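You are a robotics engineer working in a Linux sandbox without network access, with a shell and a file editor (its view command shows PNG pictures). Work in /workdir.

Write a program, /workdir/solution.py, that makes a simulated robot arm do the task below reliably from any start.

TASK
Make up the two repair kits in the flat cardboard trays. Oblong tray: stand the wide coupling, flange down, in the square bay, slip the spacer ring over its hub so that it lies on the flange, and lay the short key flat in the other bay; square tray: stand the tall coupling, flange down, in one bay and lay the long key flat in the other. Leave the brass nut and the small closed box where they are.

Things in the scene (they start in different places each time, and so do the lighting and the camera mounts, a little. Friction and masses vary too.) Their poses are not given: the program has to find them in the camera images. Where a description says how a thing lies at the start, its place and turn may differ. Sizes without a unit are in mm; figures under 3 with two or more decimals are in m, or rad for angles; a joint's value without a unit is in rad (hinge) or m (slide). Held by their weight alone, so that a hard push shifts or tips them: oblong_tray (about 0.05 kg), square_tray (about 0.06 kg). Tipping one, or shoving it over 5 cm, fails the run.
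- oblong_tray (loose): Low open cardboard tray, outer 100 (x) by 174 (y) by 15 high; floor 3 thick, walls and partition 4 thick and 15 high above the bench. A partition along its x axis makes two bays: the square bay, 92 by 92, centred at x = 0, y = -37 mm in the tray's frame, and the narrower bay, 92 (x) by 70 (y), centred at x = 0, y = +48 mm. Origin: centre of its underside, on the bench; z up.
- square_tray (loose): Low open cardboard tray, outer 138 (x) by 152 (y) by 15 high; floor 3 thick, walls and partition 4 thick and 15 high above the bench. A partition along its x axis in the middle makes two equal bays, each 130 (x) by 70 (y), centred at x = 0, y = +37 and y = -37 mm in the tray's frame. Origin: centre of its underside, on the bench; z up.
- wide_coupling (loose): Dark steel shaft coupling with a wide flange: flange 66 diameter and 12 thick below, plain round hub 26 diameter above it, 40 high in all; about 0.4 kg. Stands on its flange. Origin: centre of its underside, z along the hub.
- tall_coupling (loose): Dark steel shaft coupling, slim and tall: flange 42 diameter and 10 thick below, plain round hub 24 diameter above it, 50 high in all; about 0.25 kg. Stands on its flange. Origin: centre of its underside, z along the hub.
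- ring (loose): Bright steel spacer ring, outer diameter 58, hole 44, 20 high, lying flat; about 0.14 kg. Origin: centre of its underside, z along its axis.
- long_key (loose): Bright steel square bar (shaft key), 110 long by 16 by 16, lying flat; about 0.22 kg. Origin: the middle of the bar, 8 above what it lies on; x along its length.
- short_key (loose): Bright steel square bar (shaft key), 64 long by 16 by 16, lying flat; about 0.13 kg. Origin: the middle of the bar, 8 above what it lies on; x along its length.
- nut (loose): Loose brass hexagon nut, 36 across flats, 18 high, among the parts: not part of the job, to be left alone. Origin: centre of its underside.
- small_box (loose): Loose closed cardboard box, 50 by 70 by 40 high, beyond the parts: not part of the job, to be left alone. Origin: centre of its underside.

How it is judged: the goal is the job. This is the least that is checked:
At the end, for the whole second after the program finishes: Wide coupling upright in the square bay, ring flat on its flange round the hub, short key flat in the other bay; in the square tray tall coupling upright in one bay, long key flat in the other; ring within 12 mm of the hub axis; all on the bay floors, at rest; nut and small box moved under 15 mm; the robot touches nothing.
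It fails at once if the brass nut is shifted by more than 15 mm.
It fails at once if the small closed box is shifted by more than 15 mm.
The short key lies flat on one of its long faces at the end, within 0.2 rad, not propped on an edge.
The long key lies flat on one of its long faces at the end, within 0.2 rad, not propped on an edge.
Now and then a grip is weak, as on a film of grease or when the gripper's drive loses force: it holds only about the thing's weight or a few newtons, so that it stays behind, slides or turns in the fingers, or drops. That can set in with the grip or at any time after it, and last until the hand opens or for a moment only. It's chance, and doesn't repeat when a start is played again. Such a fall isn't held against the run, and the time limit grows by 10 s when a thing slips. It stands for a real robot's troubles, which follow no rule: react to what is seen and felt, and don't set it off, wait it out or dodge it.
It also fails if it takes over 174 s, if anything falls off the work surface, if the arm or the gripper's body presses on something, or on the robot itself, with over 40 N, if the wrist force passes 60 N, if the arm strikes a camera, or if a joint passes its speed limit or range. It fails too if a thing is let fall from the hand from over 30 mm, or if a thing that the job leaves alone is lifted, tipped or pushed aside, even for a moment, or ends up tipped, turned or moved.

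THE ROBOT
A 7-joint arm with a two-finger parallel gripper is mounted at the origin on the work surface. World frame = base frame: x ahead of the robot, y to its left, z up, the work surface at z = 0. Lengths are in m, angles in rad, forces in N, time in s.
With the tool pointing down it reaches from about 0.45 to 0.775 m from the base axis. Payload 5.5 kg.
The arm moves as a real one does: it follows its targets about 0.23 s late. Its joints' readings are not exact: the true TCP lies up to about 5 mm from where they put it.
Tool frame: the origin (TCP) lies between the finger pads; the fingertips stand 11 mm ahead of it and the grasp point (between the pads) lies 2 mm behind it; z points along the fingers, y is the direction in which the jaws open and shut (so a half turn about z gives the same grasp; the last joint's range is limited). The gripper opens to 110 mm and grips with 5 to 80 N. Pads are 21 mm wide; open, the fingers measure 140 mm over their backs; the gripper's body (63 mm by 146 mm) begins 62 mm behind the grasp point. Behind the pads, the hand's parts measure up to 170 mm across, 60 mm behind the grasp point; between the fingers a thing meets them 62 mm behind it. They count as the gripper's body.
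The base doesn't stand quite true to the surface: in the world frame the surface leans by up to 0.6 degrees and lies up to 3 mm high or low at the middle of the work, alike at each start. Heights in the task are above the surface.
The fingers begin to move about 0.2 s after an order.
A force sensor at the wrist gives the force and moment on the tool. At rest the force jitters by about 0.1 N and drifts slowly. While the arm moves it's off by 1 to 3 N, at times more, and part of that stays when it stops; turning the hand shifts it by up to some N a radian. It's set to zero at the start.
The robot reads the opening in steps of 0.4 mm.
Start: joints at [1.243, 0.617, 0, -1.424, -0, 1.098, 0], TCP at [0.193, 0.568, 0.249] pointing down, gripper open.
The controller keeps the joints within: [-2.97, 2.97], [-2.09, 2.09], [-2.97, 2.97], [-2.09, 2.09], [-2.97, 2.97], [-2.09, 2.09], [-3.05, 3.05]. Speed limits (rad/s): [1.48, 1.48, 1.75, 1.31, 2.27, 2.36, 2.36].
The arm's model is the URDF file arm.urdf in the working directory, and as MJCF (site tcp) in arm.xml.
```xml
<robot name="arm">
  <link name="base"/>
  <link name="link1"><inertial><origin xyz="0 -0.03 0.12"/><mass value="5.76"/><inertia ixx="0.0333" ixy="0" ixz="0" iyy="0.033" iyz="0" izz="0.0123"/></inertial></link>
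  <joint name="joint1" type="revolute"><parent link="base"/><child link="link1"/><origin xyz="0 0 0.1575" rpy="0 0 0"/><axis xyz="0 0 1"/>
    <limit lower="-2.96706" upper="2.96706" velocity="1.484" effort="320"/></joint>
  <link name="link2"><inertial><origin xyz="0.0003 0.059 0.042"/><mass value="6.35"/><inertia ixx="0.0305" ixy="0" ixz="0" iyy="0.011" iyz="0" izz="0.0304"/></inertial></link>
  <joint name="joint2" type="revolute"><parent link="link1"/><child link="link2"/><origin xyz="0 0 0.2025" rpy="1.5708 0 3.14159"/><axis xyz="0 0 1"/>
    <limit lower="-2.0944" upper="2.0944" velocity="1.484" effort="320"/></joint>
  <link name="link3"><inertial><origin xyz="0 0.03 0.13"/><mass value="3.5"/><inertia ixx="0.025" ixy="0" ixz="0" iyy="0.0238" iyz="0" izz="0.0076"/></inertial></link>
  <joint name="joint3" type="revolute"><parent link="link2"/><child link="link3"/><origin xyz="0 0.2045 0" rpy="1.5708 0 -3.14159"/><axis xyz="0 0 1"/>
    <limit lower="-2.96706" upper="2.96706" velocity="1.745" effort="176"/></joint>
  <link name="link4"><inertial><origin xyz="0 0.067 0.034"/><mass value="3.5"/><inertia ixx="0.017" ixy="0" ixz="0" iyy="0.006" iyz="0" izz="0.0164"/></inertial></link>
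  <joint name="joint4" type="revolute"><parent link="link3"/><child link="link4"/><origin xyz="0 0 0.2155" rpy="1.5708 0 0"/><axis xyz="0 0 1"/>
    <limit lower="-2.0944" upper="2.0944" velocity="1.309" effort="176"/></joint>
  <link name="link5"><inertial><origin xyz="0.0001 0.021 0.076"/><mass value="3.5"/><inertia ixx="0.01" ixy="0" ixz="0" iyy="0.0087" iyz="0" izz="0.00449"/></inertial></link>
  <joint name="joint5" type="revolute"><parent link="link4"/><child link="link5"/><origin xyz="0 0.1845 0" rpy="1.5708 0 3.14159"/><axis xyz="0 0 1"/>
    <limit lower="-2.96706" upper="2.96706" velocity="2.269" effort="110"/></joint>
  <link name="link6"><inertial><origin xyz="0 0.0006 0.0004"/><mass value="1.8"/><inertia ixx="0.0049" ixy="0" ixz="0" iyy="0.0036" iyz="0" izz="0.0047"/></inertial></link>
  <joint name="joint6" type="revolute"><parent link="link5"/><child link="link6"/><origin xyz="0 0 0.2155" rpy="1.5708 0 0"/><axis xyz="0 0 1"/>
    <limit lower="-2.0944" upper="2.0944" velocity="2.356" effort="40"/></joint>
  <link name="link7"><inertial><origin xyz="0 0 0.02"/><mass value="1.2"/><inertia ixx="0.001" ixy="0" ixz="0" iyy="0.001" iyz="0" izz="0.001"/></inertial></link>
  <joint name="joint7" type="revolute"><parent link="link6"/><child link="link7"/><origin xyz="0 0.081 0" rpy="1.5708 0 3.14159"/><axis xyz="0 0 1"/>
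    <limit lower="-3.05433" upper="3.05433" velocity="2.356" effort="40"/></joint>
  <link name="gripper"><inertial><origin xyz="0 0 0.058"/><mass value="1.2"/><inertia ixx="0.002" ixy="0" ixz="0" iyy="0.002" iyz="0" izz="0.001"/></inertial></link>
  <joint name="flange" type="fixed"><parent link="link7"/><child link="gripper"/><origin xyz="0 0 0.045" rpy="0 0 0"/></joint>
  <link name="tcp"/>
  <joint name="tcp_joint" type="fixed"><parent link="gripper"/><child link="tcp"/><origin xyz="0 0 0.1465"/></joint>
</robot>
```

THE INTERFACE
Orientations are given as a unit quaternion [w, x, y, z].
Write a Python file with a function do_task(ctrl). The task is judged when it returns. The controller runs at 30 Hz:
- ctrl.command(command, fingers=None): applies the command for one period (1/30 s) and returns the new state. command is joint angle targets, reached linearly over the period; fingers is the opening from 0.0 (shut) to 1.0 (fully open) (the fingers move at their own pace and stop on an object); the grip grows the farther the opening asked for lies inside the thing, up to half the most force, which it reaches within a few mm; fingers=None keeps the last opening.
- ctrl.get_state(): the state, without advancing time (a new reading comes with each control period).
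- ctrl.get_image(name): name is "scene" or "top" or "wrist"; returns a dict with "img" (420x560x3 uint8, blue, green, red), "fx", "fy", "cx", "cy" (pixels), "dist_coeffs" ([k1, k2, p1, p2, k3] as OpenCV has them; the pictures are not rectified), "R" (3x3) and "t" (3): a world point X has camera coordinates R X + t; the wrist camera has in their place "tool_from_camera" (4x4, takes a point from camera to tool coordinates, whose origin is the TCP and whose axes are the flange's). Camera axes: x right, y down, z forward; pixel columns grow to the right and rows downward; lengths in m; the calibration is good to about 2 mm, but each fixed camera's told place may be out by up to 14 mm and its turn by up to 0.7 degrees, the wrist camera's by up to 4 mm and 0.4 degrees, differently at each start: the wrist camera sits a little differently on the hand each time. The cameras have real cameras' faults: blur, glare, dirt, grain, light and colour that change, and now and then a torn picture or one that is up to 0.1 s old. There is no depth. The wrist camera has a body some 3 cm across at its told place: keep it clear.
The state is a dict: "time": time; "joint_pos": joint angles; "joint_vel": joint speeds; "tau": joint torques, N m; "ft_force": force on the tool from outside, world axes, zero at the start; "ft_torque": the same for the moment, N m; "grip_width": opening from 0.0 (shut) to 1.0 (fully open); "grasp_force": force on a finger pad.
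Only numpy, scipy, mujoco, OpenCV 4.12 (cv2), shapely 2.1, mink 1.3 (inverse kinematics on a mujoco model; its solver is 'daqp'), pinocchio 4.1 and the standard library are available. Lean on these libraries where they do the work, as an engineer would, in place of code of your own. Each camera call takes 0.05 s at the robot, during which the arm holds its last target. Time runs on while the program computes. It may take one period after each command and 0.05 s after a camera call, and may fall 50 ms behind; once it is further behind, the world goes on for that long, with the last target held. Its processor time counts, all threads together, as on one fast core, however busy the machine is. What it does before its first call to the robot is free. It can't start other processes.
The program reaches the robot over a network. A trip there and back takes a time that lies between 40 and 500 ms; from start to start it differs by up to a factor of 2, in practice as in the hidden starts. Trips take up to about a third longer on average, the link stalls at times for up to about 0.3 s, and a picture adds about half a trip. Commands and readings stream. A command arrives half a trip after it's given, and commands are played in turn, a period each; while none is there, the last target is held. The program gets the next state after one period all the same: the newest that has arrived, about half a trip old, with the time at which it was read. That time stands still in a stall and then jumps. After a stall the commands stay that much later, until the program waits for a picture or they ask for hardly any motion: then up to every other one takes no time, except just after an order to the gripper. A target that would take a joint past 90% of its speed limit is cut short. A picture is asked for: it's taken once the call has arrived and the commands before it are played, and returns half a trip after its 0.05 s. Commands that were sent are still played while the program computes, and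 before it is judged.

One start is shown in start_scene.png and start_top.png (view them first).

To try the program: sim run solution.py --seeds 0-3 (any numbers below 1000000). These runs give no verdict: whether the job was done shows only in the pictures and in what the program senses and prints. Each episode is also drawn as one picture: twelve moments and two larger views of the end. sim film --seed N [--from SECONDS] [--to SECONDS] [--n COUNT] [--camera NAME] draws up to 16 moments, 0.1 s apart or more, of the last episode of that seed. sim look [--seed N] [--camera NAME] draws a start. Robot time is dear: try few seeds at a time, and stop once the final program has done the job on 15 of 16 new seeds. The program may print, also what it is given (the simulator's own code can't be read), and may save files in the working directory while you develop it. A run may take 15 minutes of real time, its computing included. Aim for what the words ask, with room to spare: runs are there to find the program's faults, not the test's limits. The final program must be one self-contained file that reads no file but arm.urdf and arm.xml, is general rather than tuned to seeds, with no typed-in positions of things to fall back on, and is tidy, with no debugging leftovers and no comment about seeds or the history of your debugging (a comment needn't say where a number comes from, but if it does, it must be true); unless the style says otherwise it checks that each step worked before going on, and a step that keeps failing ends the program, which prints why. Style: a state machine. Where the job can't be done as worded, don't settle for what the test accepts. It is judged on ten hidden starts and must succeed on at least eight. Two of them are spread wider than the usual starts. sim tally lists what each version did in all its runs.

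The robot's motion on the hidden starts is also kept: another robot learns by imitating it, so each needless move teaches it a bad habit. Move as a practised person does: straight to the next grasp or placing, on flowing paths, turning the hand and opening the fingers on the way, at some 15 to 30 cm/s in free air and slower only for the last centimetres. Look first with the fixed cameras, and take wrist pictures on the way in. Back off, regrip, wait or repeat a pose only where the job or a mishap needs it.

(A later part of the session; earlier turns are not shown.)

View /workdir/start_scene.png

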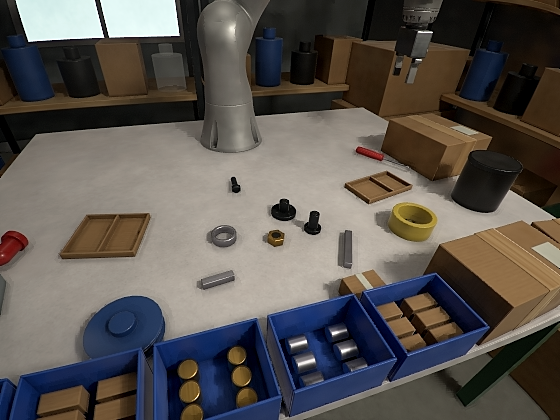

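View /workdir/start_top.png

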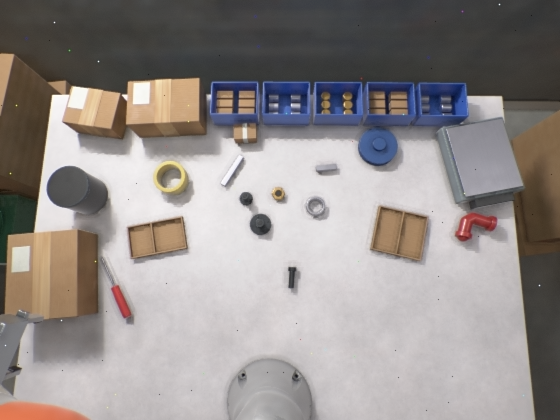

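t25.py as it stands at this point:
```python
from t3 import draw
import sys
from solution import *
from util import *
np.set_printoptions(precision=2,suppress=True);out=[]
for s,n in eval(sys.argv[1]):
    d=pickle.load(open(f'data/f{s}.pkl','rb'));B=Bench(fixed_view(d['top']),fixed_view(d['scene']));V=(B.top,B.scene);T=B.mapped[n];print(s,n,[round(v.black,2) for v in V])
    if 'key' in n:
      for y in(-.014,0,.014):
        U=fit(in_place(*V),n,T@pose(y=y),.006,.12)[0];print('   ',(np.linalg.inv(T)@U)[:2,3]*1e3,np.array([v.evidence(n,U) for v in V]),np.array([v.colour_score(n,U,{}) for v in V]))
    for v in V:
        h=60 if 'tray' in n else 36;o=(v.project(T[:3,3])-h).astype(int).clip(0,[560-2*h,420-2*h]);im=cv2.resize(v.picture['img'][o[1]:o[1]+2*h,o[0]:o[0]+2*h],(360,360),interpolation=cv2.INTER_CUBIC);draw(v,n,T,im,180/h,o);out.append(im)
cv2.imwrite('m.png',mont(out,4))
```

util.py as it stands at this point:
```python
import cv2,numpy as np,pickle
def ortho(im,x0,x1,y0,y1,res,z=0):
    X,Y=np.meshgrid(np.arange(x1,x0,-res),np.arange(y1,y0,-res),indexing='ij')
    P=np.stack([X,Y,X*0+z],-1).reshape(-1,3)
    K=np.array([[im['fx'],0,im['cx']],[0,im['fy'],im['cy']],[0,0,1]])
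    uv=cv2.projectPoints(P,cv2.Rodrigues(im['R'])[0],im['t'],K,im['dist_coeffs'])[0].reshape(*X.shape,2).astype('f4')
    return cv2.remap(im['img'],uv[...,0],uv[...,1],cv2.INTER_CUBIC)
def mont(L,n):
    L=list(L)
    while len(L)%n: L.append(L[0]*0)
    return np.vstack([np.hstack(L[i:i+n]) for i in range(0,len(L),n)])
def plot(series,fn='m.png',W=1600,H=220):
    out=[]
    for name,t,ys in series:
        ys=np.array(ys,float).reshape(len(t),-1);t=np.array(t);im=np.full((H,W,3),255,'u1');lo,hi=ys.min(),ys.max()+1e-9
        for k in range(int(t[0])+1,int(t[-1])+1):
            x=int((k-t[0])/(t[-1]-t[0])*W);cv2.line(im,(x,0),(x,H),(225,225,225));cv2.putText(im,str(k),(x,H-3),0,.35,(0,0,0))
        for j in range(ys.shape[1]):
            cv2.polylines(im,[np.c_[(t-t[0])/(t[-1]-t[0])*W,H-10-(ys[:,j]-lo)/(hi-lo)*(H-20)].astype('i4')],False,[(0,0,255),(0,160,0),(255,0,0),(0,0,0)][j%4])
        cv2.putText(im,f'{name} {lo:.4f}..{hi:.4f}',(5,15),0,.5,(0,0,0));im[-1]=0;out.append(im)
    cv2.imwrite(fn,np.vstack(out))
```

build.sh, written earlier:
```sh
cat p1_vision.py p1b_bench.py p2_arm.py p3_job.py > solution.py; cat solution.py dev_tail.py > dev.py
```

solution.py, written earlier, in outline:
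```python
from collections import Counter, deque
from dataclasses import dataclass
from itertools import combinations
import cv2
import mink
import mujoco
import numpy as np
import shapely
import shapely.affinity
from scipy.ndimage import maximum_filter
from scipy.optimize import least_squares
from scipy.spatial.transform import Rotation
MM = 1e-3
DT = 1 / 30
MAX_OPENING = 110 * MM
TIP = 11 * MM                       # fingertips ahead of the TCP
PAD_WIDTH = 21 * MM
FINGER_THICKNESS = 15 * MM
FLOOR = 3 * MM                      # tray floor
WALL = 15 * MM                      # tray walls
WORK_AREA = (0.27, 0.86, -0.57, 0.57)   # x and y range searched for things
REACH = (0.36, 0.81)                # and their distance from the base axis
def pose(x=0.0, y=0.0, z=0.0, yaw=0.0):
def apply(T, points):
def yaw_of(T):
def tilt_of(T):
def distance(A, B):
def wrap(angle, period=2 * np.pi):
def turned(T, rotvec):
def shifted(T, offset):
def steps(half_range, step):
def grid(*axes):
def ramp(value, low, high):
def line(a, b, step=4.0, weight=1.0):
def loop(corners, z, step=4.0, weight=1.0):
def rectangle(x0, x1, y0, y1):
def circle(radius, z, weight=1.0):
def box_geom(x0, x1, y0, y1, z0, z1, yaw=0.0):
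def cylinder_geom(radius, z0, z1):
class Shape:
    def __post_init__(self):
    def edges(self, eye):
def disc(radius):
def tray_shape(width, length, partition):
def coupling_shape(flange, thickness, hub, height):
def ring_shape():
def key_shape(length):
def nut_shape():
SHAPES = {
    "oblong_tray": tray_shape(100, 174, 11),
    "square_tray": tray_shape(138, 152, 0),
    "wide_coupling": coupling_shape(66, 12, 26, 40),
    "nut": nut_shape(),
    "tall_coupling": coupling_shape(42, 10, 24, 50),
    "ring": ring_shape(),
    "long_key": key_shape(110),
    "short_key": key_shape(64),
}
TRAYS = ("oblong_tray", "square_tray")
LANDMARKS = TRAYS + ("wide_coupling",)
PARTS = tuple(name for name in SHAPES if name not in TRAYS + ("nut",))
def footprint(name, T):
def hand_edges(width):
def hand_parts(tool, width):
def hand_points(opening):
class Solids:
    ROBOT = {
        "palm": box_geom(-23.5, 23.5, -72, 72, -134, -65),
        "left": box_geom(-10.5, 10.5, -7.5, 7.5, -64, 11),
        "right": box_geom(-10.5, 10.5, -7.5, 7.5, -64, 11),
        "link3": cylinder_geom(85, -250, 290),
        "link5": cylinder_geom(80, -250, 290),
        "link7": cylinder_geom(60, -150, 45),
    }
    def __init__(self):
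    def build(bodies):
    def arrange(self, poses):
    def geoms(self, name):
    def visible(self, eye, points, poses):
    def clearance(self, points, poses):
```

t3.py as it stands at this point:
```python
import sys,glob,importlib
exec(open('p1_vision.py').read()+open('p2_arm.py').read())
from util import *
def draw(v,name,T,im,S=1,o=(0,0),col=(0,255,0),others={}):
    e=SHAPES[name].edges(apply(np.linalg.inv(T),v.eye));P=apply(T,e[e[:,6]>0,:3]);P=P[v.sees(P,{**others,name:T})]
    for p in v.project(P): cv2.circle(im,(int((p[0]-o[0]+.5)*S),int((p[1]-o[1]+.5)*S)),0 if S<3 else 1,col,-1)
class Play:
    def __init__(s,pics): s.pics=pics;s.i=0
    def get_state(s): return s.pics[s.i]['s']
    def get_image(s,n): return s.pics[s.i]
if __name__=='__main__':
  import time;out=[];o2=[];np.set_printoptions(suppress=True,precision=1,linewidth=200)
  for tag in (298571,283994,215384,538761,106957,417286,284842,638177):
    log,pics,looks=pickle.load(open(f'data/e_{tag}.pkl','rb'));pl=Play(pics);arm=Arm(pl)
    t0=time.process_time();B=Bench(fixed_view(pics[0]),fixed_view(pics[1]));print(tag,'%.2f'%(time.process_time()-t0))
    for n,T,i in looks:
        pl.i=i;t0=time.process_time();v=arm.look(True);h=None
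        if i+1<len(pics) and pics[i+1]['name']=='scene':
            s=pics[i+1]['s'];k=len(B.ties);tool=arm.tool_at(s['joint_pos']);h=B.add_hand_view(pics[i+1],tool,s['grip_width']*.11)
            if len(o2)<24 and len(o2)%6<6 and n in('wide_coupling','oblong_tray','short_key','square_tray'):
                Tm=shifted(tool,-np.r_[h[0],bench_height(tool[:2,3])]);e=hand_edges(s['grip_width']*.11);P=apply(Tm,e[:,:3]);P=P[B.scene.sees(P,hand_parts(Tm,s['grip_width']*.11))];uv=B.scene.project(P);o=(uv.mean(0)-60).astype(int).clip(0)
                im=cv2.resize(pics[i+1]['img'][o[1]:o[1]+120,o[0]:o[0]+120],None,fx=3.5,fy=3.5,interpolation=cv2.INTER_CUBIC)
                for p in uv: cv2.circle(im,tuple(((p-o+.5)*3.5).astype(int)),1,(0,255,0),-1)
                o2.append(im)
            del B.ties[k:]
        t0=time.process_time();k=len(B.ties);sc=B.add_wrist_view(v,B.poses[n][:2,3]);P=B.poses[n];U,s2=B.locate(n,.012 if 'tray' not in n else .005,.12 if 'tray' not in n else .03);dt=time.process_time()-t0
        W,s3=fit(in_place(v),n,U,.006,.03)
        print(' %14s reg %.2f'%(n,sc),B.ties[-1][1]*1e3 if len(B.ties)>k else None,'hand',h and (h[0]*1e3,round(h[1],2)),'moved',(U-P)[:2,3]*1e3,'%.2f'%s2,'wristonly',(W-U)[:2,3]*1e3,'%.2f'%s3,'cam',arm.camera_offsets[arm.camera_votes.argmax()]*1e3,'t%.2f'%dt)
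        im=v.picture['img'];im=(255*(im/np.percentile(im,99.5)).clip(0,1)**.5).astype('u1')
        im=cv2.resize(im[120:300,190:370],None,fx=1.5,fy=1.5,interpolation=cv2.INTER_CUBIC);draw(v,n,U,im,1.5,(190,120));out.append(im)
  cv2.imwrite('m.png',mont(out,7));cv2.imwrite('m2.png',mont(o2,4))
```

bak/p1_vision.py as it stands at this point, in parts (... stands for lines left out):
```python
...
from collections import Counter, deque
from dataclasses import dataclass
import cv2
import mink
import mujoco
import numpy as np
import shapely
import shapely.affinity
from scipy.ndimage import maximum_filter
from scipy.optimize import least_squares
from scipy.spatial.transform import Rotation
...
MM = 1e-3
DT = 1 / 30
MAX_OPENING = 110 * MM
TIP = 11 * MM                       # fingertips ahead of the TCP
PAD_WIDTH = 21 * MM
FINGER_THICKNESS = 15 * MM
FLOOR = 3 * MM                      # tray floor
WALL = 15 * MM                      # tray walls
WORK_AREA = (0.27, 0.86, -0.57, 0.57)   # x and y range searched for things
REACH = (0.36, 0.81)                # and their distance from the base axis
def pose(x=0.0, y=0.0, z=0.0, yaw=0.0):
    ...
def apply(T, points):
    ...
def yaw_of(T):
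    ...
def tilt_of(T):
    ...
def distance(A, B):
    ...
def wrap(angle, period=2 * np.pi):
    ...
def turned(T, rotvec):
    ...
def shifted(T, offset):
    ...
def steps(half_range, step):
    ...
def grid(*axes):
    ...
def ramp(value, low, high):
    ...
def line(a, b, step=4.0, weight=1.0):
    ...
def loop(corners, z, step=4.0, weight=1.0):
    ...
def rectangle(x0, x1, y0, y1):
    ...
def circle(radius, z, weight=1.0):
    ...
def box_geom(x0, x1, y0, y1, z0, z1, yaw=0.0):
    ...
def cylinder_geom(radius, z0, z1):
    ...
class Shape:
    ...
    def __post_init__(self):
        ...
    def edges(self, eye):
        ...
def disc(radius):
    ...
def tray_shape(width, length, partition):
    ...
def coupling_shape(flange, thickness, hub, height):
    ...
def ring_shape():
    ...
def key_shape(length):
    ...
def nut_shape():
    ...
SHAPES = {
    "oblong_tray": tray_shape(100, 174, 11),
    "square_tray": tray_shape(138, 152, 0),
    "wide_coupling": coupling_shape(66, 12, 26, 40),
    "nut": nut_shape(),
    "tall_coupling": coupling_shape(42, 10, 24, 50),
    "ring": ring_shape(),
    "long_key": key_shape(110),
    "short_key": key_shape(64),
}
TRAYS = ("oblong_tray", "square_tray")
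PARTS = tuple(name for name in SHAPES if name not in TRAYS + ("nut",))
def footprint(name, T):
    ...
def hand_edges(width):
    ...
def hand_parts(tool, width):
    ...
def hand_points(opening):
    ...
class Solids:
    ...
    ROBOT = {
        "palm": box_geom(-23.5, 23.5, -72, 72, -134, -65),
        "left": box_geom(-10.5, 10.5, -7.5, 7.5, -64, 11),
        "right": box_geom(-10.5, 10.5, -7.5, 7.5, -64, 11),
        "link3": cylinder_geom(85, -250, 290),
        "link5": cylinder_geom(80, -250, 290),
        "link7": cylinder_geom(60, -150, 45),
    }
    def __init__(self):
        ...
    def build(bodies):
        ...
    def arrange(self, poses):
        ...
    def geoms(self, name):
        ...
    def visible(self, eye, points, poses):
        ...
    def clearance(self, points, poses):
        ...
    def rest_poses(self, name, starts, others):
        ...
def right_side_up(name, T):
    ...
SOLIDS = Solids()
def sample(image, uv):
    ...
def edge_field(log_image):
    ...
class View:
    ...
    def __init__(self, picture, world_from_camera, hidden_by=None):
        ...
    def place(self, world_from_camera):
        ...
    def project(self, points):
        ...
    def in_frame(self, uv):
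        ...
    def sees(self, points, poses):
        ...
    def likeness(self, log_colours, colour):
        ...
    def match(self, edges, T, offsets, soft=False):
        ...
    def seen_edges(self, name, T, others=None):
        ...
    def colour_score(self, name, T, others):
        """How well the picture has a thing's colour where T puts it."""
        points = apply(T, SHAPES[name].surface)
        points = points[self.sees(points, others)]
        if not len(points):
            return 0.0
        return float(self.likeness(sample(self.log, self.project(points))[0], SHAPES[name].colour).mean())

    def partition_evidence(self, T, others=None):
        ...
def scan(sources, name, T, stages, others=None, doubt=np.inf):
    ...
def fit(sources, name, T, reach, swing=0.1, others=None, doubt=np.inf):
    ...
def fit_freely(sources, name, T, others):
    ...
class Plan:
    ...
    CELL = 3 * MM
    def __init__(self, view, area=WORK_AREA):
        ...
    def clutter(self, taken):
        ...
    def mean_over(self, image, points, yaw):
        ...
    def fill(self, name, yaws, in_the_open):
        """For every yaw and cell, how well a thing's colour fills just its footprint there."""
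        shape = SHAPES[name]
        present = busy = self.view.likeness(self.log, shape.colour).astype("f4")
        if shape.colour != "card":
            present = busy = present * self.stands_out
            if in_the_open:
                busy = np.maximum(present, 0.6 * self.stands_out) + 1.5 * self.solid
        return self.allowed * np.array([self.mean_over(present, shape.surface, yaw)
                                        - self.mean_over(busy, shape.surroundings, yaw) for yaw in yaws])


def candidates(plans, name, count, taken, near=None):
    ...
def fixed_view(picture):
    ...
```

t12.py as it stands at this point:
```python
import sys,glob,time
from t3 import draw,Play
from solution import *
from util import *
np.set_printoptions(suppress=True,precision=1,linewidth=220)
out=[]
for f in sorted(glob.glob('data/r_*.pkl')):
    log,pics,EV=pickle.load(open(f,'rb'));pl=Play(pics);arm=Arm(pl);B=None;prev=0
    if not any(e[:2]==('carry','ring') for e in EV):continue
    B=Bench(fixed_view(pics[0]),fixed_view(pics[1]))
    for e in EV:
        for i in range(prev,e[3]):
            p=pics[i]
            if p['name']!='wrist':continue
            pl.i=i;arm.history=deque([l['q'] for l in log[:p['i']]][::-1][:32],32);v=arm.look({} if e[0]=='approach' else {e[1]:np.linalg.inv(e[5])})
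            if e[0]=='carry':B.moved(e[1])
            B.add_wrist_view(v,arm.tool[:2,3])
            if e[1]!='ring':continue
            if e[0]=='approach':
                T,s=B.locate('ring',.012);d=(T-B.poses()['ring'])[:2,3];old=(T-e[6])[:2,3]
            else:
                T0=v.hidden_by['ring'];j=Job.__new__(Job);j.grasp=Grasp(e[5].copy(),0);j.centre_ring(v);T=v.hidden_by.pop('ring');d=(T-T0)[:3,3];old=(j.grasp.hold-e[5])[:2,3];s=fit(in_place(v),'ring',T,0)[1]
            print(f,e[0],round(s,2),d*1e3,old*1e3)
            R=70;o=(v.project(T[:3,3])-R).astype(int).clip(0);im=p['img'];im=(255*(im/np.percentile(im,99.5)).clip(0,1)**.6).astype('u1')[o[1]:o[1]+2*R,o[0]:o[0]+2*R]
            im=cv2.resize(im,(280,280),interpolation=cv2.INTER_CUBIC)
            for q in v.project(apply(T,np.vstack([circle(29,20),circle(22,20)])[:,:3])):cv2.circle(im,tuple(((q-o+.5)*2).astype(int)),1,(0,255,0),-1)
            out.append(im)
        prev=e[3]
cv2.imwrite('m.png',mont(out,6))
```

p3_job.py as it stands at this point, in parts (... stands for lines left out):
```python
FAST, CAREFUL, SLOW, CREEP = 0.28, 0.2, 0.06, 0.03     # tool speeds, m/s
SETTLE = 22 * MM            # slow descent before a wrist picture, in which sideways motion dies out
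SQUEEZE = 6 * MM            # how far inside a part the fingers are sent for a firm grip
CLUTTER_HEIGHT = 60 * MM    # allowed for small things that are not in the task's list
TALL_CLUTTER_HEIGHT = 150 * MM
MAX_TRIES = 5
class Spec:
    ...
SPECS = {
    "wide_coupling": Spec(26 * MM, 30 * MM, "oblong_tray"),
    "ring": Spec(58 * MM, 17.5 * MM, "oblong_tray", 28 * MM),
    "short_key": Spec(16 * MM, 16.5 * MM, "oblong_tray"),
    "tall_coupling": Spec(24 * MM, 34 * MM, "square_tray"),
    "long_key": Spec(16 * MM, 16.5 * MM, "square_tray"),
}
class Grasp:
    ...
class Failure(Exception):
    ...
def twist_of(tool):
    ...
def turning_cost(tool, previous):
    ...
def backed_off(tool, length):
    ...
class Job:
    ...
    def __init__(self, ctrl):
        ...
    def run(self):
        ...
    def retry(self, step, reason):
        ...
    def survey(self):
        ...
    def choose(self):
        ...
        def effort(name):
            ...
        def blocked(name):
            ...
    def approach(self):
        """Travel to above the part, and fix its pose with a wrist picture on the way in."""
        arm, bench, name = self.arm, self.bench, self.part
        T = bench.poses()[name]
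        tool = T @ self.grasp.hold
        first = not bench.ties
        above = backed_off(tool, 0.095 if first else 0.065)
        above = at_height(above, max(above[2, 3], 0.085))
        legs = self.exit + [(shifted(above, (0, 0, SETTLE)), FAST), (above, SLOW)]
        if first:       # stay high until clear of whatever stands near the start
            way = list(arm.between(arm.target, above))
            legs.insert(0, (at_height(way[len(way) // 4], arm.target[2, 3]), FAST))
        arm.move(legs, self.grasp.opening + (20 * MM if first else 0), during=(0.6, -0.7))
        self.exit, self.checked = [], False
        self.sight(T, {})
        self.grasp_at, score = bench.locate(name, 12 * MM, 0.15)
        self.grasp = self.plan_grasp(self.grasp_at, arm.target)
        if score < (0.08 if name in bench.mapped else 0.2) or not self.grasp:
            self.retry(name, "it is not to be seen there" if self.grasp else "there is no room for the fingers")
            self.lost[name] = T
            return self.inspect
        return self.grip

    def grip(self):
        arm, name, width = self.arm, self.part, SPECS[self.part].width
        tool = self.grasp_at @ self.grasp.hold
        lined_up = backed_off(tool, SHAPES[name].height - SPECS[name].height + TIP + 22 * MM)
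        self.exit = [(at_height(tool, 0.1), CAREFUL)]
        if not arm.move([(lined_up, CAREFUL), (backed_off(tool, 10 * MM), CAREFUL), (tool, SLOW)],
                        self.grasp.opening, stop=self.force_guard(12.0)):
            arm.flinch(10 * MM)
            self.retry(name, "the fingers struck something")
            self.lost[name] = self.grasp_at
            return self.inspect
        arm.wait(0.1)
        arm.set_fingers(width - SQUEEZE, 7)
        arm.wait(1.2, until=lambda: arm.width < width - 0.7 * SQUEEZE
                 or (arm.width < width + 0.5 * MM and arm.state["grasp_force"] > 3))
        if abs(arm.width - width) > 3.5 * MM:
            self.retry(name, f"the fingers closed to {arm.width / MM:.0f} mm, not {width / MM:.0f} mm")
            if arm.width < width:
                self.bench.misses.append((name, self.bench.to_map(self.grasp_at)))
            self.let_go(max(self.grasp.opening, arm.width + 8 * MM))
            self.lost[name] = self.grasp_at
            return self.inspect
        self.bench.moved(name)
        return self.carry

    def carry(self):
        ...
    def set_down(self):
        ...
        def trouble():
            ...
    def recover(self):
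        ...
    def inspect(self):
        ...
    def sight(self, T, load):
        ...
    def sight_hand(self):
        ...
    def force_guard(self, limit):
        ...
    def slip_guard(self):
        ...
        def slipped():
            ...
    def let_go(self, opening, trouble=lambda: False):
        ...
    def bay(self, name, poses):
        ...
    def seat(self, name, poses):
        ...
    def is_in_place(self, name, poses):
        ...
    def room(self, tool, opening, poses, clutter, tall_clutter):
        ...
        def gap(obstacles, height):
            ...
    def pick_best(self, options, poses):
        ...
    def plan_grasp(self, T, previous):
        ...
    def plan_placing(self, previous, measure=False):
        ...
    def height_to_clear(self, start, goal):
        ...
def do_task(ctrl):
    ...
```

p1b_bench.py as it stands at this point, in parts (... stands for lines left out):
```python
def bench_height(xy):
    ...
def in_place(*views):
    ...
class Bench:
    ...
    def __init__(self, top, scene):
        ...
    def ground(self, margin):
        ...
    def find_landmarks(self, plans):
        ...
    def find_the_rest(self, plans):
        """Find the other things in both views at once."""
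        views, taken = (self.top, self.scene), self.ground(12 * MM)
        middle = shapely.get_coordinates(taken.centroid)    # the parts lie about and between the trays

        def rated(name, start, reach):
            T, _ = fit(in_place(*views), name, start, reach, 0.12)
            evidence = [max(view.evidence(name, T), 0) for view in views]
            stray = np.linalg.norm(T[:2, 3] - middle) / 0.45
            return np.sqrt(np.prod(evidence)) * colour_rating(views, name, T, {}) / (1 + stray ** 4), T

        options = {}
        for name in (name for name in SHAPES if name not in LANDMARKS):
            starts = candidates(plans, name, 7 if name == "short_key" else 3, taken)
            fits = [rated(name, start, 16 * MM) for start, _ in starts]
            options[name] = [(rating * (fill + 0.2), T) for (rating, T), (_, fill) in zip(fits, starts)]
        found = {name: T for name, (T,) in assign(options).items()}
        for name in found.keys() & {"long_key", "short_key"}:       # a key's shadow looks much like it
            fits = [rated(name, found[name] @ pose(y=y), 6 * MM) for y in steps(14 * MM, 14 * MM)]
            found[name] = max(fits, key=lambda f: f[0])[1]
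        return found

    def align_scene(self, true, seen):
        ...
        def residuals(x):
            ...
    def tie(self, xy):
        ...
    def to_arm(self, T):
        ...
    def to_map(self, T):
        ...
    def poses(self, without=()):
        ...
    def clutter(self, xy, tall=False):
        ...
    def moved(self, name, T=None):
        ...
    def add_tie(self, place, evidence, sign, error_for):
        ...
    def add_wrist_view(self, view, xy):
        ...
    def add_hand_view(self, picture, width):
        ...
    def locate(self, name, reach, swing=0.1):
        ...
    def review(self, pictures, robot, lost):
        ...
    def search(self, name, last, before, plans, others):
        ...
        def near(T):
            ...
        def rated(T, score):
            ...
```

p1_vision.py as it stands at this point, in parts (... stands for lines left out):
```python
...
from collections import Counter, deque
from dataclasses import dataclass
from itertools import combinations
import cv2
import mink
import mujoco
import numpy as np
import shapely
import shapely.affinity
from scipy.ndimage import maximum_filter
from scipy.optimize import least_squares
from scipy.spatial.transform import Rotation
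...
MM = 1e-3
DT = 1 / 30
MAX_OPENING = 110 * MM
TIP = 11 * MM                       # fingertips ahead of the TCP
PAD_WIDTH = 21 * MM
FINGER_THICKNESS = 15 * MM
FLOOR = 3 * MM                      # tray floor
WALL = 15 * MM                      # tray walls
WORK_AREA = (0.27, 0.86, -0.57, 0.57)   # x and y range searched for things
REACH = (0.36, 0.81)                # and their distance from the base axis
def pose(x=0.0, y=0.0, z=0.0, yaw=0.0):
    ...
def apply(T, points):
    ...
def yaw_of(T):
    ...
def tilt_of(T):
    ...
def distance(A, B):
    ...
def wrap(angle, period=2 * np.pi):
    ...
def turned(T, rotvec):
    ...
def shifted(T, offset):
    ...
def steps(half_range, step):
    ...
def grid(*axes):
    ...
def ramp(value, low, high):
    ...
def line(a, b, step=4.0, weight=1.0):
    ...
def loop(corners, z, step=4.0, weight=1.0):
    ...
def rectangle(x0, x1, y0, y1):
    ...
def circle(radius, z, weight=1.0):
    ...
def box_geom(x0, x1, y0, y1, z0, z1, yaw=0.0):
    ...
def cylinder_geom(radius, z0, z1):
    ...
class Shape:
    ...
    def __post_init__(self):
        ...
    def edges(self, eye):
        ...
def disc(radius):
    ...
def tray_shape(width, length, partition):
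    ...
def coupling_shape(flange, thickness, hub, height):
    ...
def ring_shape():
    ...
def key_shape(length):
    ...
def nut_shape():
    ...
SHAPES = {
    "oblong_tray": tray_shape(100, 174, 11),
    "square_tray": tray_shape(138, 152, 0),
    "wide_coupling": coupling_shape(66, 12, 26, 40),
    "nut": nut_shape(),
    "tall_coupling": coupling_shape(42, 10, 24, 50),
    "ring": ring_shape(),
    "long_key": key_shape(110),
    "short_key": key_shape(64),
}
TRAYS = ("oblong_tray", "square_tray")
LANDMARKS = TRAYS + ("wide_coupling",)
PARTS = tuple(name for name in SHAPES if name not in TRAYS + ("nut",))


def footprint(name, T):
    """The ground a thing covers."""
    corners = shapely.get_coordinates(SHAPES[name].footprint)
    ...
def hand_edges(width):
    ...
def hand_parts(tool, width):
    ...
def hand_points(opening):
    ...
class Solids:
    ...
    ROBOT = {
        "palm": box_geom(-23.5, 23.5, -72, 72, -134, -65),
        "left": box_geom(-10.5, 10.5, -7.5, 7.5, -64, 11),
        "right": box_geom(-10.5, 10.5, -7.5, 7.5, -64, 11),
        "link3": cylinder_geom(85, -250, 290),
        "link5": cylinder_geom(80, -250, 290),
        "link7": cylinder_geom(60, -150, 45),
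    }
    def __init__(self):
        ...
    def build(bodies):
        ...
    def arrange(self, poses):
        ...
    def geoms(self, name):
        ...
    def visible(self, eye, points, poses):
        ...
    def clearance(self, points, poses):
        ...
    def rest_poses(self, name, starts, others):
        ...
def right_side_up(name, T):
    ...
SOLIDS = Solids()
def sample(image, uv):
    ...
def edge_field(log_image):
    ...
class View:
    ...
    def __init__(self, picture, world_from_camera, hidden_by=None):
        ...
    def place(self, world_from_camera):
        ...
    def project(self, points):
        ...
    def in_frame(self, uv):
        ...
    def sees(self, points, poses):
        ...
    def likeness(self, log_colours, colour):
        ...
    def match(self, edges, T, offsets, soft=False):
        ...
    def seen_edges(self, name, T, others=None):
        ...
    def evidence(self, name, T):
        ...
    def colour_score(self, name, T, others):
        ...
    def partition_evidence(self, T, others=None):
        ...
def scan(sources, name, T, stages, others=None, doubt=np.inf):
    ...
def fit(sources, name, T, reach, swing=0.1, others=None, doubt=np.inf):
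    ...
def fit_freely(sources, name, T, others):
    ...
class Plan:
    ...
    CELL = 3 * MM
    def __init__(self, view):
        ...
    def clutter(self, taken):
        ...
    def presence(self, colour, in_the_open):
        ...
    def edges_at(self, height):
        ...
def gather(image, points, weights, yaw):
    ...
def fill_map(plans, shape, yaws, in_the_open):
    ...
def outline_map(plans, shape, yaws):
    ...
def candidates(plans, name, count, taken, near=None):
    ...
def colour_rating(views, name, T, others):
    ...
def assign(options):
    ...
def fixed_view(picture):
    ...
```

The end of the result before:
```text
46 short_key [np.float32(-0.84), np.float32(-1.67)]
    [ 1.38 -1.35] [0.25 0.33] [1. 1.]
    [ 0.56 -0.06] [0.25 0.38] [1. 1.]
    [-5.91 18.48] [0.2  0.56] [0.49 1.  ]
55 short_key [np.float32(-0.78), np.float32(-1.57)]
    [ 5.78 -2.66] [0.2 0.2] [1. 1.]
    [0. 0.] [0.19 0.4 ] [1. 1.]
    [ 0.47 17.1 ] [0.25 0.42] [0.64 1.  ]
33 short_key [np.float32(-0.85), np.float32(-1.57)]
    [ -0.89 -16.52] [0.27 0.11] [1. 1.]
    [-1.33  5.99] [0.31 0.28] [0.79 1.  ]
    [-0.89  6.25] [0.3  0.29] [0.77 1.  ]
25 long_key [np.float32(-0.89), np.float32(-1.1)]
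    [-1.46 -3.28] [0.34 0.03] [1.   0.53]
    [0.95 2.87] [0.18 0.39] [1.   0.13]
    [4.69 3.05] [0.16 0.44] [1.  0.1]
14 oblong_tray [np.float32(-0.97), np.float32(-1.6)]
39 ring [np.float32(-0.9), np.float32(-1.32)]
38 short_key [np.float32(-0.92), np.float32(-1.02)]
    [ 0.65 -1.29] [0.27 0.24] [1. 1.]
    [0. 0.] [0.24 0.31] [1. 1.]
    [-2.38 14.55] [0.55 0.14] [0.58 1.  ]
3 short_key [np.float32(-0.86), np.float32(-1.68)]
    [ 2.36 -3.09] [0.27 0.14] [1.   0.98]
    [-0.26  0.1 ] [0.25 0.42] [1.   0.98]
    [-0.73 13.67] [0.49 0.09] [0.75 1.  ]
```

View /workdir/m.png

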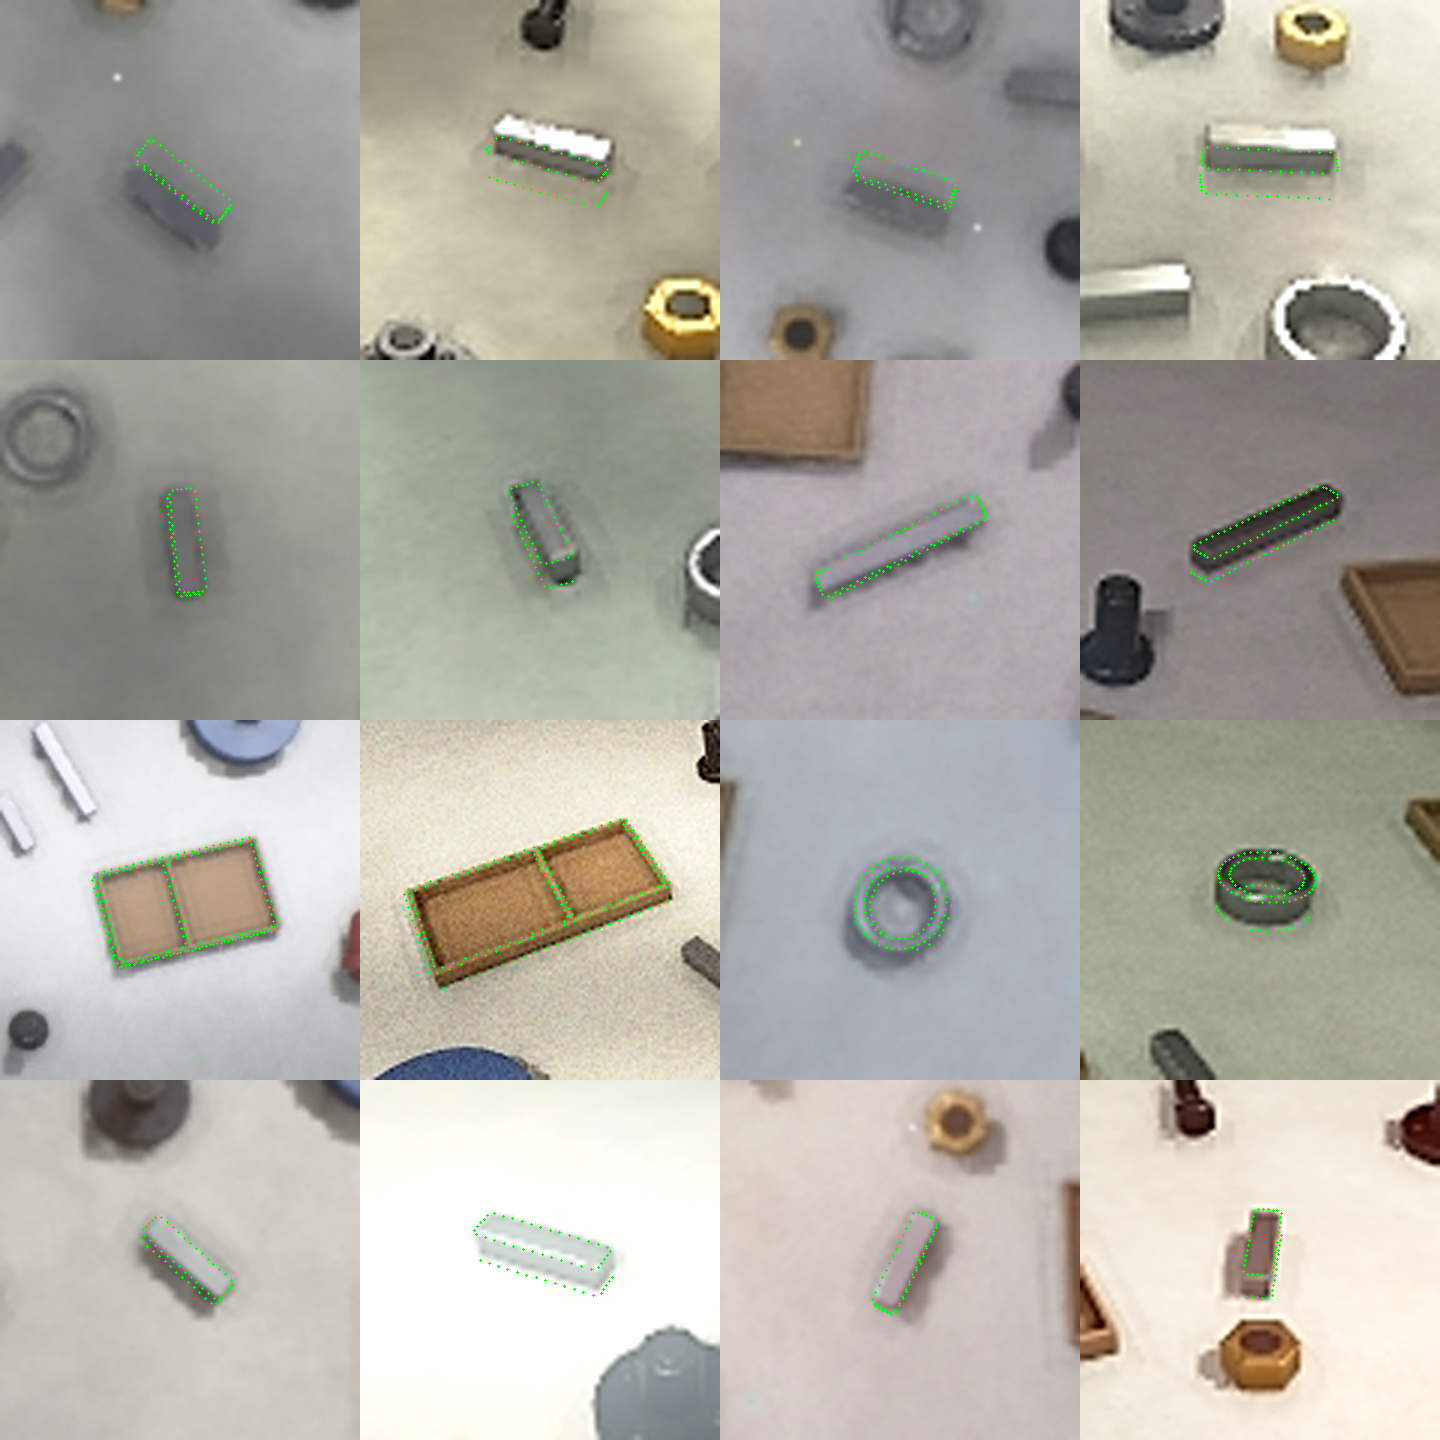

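```bash
cd /workdir && python - <<'E'
def sub(f,a,b):
    s=open(f).read();assert s.count(a)==1,(f,a,s.count(a));open(f,'w').write(s.replace(a,b))
sub('p1_vision.py','''        points = apply(T, SHAPES[name].surface)
        points = points[self.sees(points, others)]
        if not len(points):
            return 0.6
        return float(self.likeness(sample(self.log, self.project(points))[0], SHAPES[name].colour).mean())
''','''        shape = SHAPES[name]
        points = apply(T, shape.surface)
        points = points[self.sees(points, others)]
        if not len(points):
            return 0.6
        colours, around = (sample(self.log, self.project(p))[0] for p in (points, apply(T, shape.surroundings)))
        shade = np.median(around.mean(1)) - self.bench.mean() if shape.colour == "steel" else 0.0
        return float(self.likeness(colours - shade, shape.colour).mean())
''')
E
sh build.sh; python t22.py "[*range(60),*range(100,104)]"; python t25.py "[(46,'short_key'),(55,'short_key'),(33,'short_key'),(25,'long_key'),(38,'short_key'),(3,'short_key')]"
cat > t26.py <<'E'
import sys,glob
from t3 import Play
import solution
from solution import *
from util import *
np.set_printoptions(suppress=True,precision=0,linewidth=220)
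for f in sorted(glob.glob('data/r_*.pkl')):
    log,pics,EV=pickle.load(open(f,'rb'));pl=Play(pics);arm=Arm(pl);B=Bench(fixed_view(pics[0]),fixed_view(pics[1]));prev=0
    for e in EV:
        if e[0] in('recover','inspect'):break
        for i in range(prev,e[3]):
            p=pics[i]
            if p['name']!='wrist':continue
            pl.i=i;arm.history=deque([l['q'] for l in log[:p['i']]][::-1][:32],32);arm.joints=log[p['i']-1]['q'];v=arm.look({} if e[0]=='approach' else {e[1]:np.linalg.inv(e[5])})
            if e[0]=='carry':B.moved(e[1])
            if i+1<len(pics) and pics[i+1]['name']=='scene':pl.i=i+1;B.add_hand_view(arm.picture('scene'),arm.width)
            B.add_wrist_view(v,arm.tool[:2,3]);n=e[1]
            if e[0]=='approach' and 'key' in n:
                G=B.locate(n,.012,.15)[0];M=B.mapped[n];r=[]
                for y in(0,-.016,.016):
                    B.mapped[n]=M@pose(y=y);r.append((np.linalg.inv(G)@B.locate(n,.020,.15)[0])[:2,3]*1e3)
                B.mapped[n]=M;o='long_key' if n=='short_key' else 'short_key'
                print(f[7:13],n[:4],'trust%.1f'%v.trust,*r,'wrist own %.2f other %.2f'%(fit(in_place(v),n,G,.004,.03)[1],fit(in_place(v),o,G,.028,.03)[1]),(np.linalg.inv(G)@e[6])[:2,3]*1e3)
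        prev=e[3]
        if e[0]=='set_down' and e[1] in e[4]:B.moved(e[1],e[4][e[1]])
E
python t26.py
```

```text
time 4.108648034828125
BAD (11, 'top') [('short_key', 2)]
BAD (11, 'top2') [('short_key', 2)]
BAD (14, 'top') [('oblong_tray', 8), ('short_key', 5)]
BAD (38, 'top') [('ring', 8)]
BAD (38, 'top2') [('ring', 7)]
BAD (39, 'top') [('ring', 9)]
BAD (39, 'top2') [('oblong_tray', 7), ('ring', 8), ('short_key', 6)]
oblong_tray ['6.37 s55 [0.48 0.48] d753', '6.46 s55 [0.48 0.48] d753', '7.46 s1 [0.66 0.33] d676', '7.94 s51 [0.63 0.38] d715', '7.95 s51 [0.63 0.38] d715', '7.99 s58 [0.65 0.37] d726']
square_tray ['1.73 s103 [0.52 0.32] d18', '1.76 s103 [0.52 0.32] d17', '1.90 s22 [0.48 0.28] d9', '1.93 s22 [0.48 0.28] d9', '1.99 s27 [0.55 0.27] d10', '2.00 s27 [0.55 0.27] d10']
wide_coupling ['2.61 s16 [ 0.49 -0.04] d199', '2.71 s16 [ 0.49 -0.04] d199', '2.93 s29 [ 0.49 -0.02] d201', '2.95 s29 [ 0.49 -0.02] d201', '3.36 s40 [ 0.4  -0.13] d172', '3.38 s40 [ 0.4  -0.13] d172']
nut ['45.61 s3 [0.62 0.13] d157', '46.91 s3 [0.62 0.13] d157', '88.20 s52 [ 0.61 -0.2 ] d292', '89.00 s52 [ 0.61 -0.2 ] d292', '256.89 s22 [ 0.63 -0.22] d205', '314.09 s22 [ 0.63 -0.22] d204']
tall_coupling ['3.46 s0 [0.37 0.04] d342', '3.46 s0 [0.37 0.04] d342', '4.16 s54 [ 0.37 -0.06] d129', '4.21 s54 [ 0.37 -0.06] d129', '6.19 s32 [0.39 0.04] d319', '6.50 s27 [0.39 0.04] d296']
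ring ['10.99 s38 [0.57 0.01] d135', '11.01 s38 [0.57 0.01] d135', '11.13 s47 [0.63 0.02] d100', '11.24 s47 [0.63 0.02] d100', '11.56 s20 [0.69 0.34] d506', '12.88 s16 [ 0.62 -0.02] d128']
long_key ['1.65 s42 [0.58 0.07] d111', '1.65 s42 [0.58 0.07] d111', '1.69 s59 [0.57 0.17] d249', '1.72 s36 [ 0.71 -0.03] d141', '1.79 s59 [0.55 0.16] d253', '1.99 s16 [ 0.48 -0.16] d423']
short_key ['1.65 s42 [ 0.56 -0.05] d109', '1.65 s42 [ 0.56 -0.05] d109', '1.69 s59 [ 0.69 -0.07] d274', '1.72 s36 [ 0.55 -0.05] d146', '1.78 s59 [0.74 0.02] d230', '1.99 s16 [0.63 0.22] d420']
46 short_key [np.float32(-0.84), np.float32(-1.67)]
    [  4.96 -18.51] [0.25 0.38] [1. 1.]
    [0. 0.] [0.2  0.56] [1. 1.]
    [-1.68  1.38] [0.2  0.51] [1. 1.]
55 short_key [np.float32(-0.78), np.float32(-1.57)]
    [ -0.   -17.61] [0.2  0.39] [1. 1.]
    [-0.07  0.19] [0.24 0.43] [1. 1.]
    [-3.24  3.32] [0.26 0.28] [1. 1.]
33 short_key [np.float32(-0.85), np.float32(-1.57)]
    [ 1.22 -6.29] [0.32 0.23] [1. 1.]
    [0.04 0.4 ] [0.3  0.29] [1. 1.]
    [-0.01 15.81] [0.24 0.07] [1. 1.]
25 long_key [np.float32(-0.89), np.float32(-1.1)]
    [-4.5  -2.09] [0.2  0.31] [1.   0.49]
    [-1.14 -0.58] [0.16 0.42] [1.   0.39]
    [1.58 3.41] [0.19 0.18] [0.89 0.54]
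38 short_key [np.float32(-0.92), np.float32(-1.02)]
    [ 0.65 -1.29] [0.27 0.24] [1. 1.]
    [0. 0.] [0.24 0.31] [1. 1.]
    [-2.38 14.55] [0.55 0.14] [0.49 1.  ]
3 short_key [np.float32(-0.86), np.float32(-1.68)]
    [ 2.36 -3.09] [0.27 0.14] [1.   0.98]
    [-0.26  0.1 ] [0.25 0.42] [1.   0.98]
    [-0.73 13.67] [0.49 0.09] [0.79 1.  ]
106957 long trust0.4 [-0.  0.] [-0. -0.] [-0.  1.] wrist own 0.39 other 0.47 [-4. -2.]
106957 shor trust0.4 [0. 0.] [ 0. -1.] [0. 3.] wrist own 0.46 other 0.27 [3. 2.]
215384 long trust0.3 [0. 0.] [-0. -1.] [ 0. -0.] wrist own 0.05 other 0.15 [-1. -0.]
215384 shor trust0.4 [0. 0.] [ 0. -3.] [-0.  0.] wrist own 0.37 other 0.26 [-0.  0.]
224094 long trust0.5 [0. 2.] [ 1. -0.] [-0.  2.] wrist own 0.30 other 0.30 [0. 2.]
283994 long trust0.3 [0. 0.] [-0. -0.] [-0.  0.] wrist own 0.34 other 0.36 [-3.  1.]
283994 shor trust0.3 [-0.  0.] [-1. -0.] [-0. -0.] wrist own 0.34 other 0.27 [-1. -0.]
284842 shor trust0.8 [ 0. -0.] [0. 0.] [0. 1.] wrist own 0.58 other 0.35 [0. 1.]
298571 shor trust1.0 [0. 0.] [-1. -0.] [-0.  0.] wrist own 0.51 other 0.33 [-1. -1.]
298571 long trust1.0 [ 0. -0.] [-0. -0.] [0. 0.] wrist own 0.38 other 0.33 [-1. -0.]
417286 long trust1.0 [0. 0.] [0. 0.] [-0.  1.] wrist own 0.45 other 0.44 [-3. -0.]
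417286 shor trust1.0 [ 0. -0.] [ 0. -0.] [-0. -0.] wrist own 0.45 other 0.27 [-3. -0.]
489672 long trust1.0 [0. 0.] [  1. -16.] [ 1. -0.] wrist own 0.26 other 0.23 [ 1. -0.]
605459 long trust1.0 [-1. -0.] [-1. -0.] [-0.  0.] wrist own 0.58 other 0.50 [-0. -0.]
605459 shor trust1.0 [ 0. -0.] [ 0. -0.] [0. 0.] wrist own 0.55 other 0.34 [-1.  0.]
638177 long trust1.0 [0. 0.] [-0. -0.] [-0. -0.] wrist own 0.54 other 0.50 [-0. -0.]
638177 shor trust1.0 [0. 0.] [-0.  0.] [-0.  0.] wrist own 0.51 other 0.36 [-0.  0.]
```

```bash
cd /workdir && python - <<'E'
def sub(f,a,b):
    s=open(f).read();assert s.count(a)==1,(f,a,s.count(a));open(f,'w').write(s.replace(a,b))
sub('p3_job.py','bench.locate(name, 12 * MM, 0.15)','bench.locate(name, (20 if name in KEYS else 12) * MM, 0.15)')
sub('p3_job.py','''            if arm.width < width:
                self.bench.misses''','''            self.bench.misses''')
sub('p1b_bench.py','''for name in found.keys() & {"long_key", "short_key"}:       #''','''for name in found.keys() & KEYS:        #''')
sub('p1_vision.py','LANDMARKS = ','KEYS = ("long_key", "short_key")\nLANDMARKS = ')
E
sh build.sh; cp dev.py force.py; cat >> force.py <<'E'
_c=Job.choose;_f=[0]
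def choose(self):
    if len(self.done)==3 and not _f[0]:
        _f[0]=1;self.lost={'short_key':pose(.37,-.055,0,0)};return self.inspect
    return _c(self)
Job.choose=choose
E
sim run force.py --seeds 100 2>&1 | tail -20;sim run dev.py --seeds 103 2>&1 | tail -20
```

```text
seed 100: ran (52.38 s, 2.48 s of it while the program computed)
  peaks (forces smoothed over 0.04 s; joint_speed as a share of its limit): {'wrist_N': 6.68, 'joint_speed': 0.65}
  printed:
      0.4 survey None 
      9.9 set_down wide_coupling reg0.60[10.6 13.5] loc0.43[ 0.8 -0.6] w25.3 f40 o48 tw-0.0 reg1.16[ 9.6 20.8] loc0.52[-0.6  0.6] grip14 Fz0
     16.9 set_down ring reg0.66[ 8.8 18. ] loc0.30[-1.4 -0.6] w57.5 f40 o80 tw0.0 reg1.06[ 9.1 21. ] loc0.28[-1.2 -2. ] grip33 Fz0
     24.8 set_down tall_coupling reg1.04[ 6.  15.5] loc0.36[2. 0.] w23.1 f40 o46 tw-0.0 reg0.77[ 5.7 11.4] loc0.44[0.  1.2] grip17 Fz0
     28.0 inspect tall_coupling wide 0.21[-0.9 -2.3 -0.2] tall 0.35[ 2.5  2.1 -0.1] ring 0.29[ 0.6 -2.9 -0. ] long 0.26[-256.  -132.5   -3. ] shor 0.26[ 143.  -523.1   -3.2]
    long_key: it stayed behind
     33.4 recover long_key reg0.79[ 5.6 16.8] loc0.38[0. 0.] w15.5 f40 o38 tw1.6
     40.2 set_down long_key reg0.48[ 5.7 16.9] loc0.62[-0.6  0.6] w15.5 f40 o38 tw1.6 reg0.97[ 5.8 14. ] loc0.49[-1.2  2. ] grip12 Fz0
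     48.2 set_down short_key reg0.90[ 5.9 15.9] loc0.34[0.8 0.6] w15.5 f40 o38 tw-0.2 reg0.91[ 8.8 22.1] loc0.46[-0.6  0.6] grip12 Fz0
     50.9 inspect short_key wide 0.32[-1.8 -1.8 -0.2] tall 0.36[ 2.3  2.1 -0.1] ring 0.38[-0.8 -1.2 -0. ] long 0.43[0.4 0.7 0.1] shor 0.47[ 1.2 -0.2  0.3]
    Both kits are made up.
    tag 490006
seed 100 drawn, picture: /workdir/pics/film_99_100.png
1 run
seed 103: ran (46.12 s, 1.44 s of it while the program computed)
  peaks (forces smoothed over 0.04 s; joint_speed as a share of its limit): {'wrist_N': 33.85, 'joint_speed': 0.7}
  printed:
      0.5 survey None 
     10.7 set_down wide_coupling reg1.38[  1.3 -23.9] loc0.46[-0.6  0. ] w25.3 f40 o48 tw-0.0 reg1.09[  0.4 -31.2] loc0.56[-0.6  3. ] grip12 Fz0
     18.7 set_down tall_coupling reg0.89[  1.8 -27.8] loc0.39[ 2.  -1.2] w23.8 f5 o46 tw-0.0 reg1.05[  3.2 -19.6] loc0.51[0. 0.] grip18 Fz34
     27.0 set_down ring reg0.42[  3.2 -22.4] loc0.28[1.2 0.6] w57.9 f40 o80 tw0.0 reg1.10[ -0.2 -29.8] loc0.42[ 0.2 -0.8] grip40 Fz-0
     35.0 set_down long_key reg0.86[  2.  -27.3] loc0.39[ 0.  -3.4] w15.5 f40 o38 tw-1.6 reg1.15[  3.1 -20.7] loc0.55[ 0.  -0.6] grip13 Fz-0
     42.6 set_down short_key reg0.66[  1.2 -24.5] loc0.35[-0.4  1.4] w15.5 f40 o38 tw-1.5 reg1.15[  0.2 -28.3] loc0.56[-1.2  0.6] grip12 Fz-0
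     44.6 inspect short_key wide 0.35[-1.4  1.4 -0.1] tall 0.40[1.2 1.1 0.2] ring 0.36[ 2.8 -2.7 -0. ] long 0.56[-2.1  0.  -0.2] shor 0.42[-2.7 -1.2  0.2]
    Both kits are made up.
    tag 91432
seed 103 drawn, picture: /workdir/pics/film_100_103.png
1 run
```

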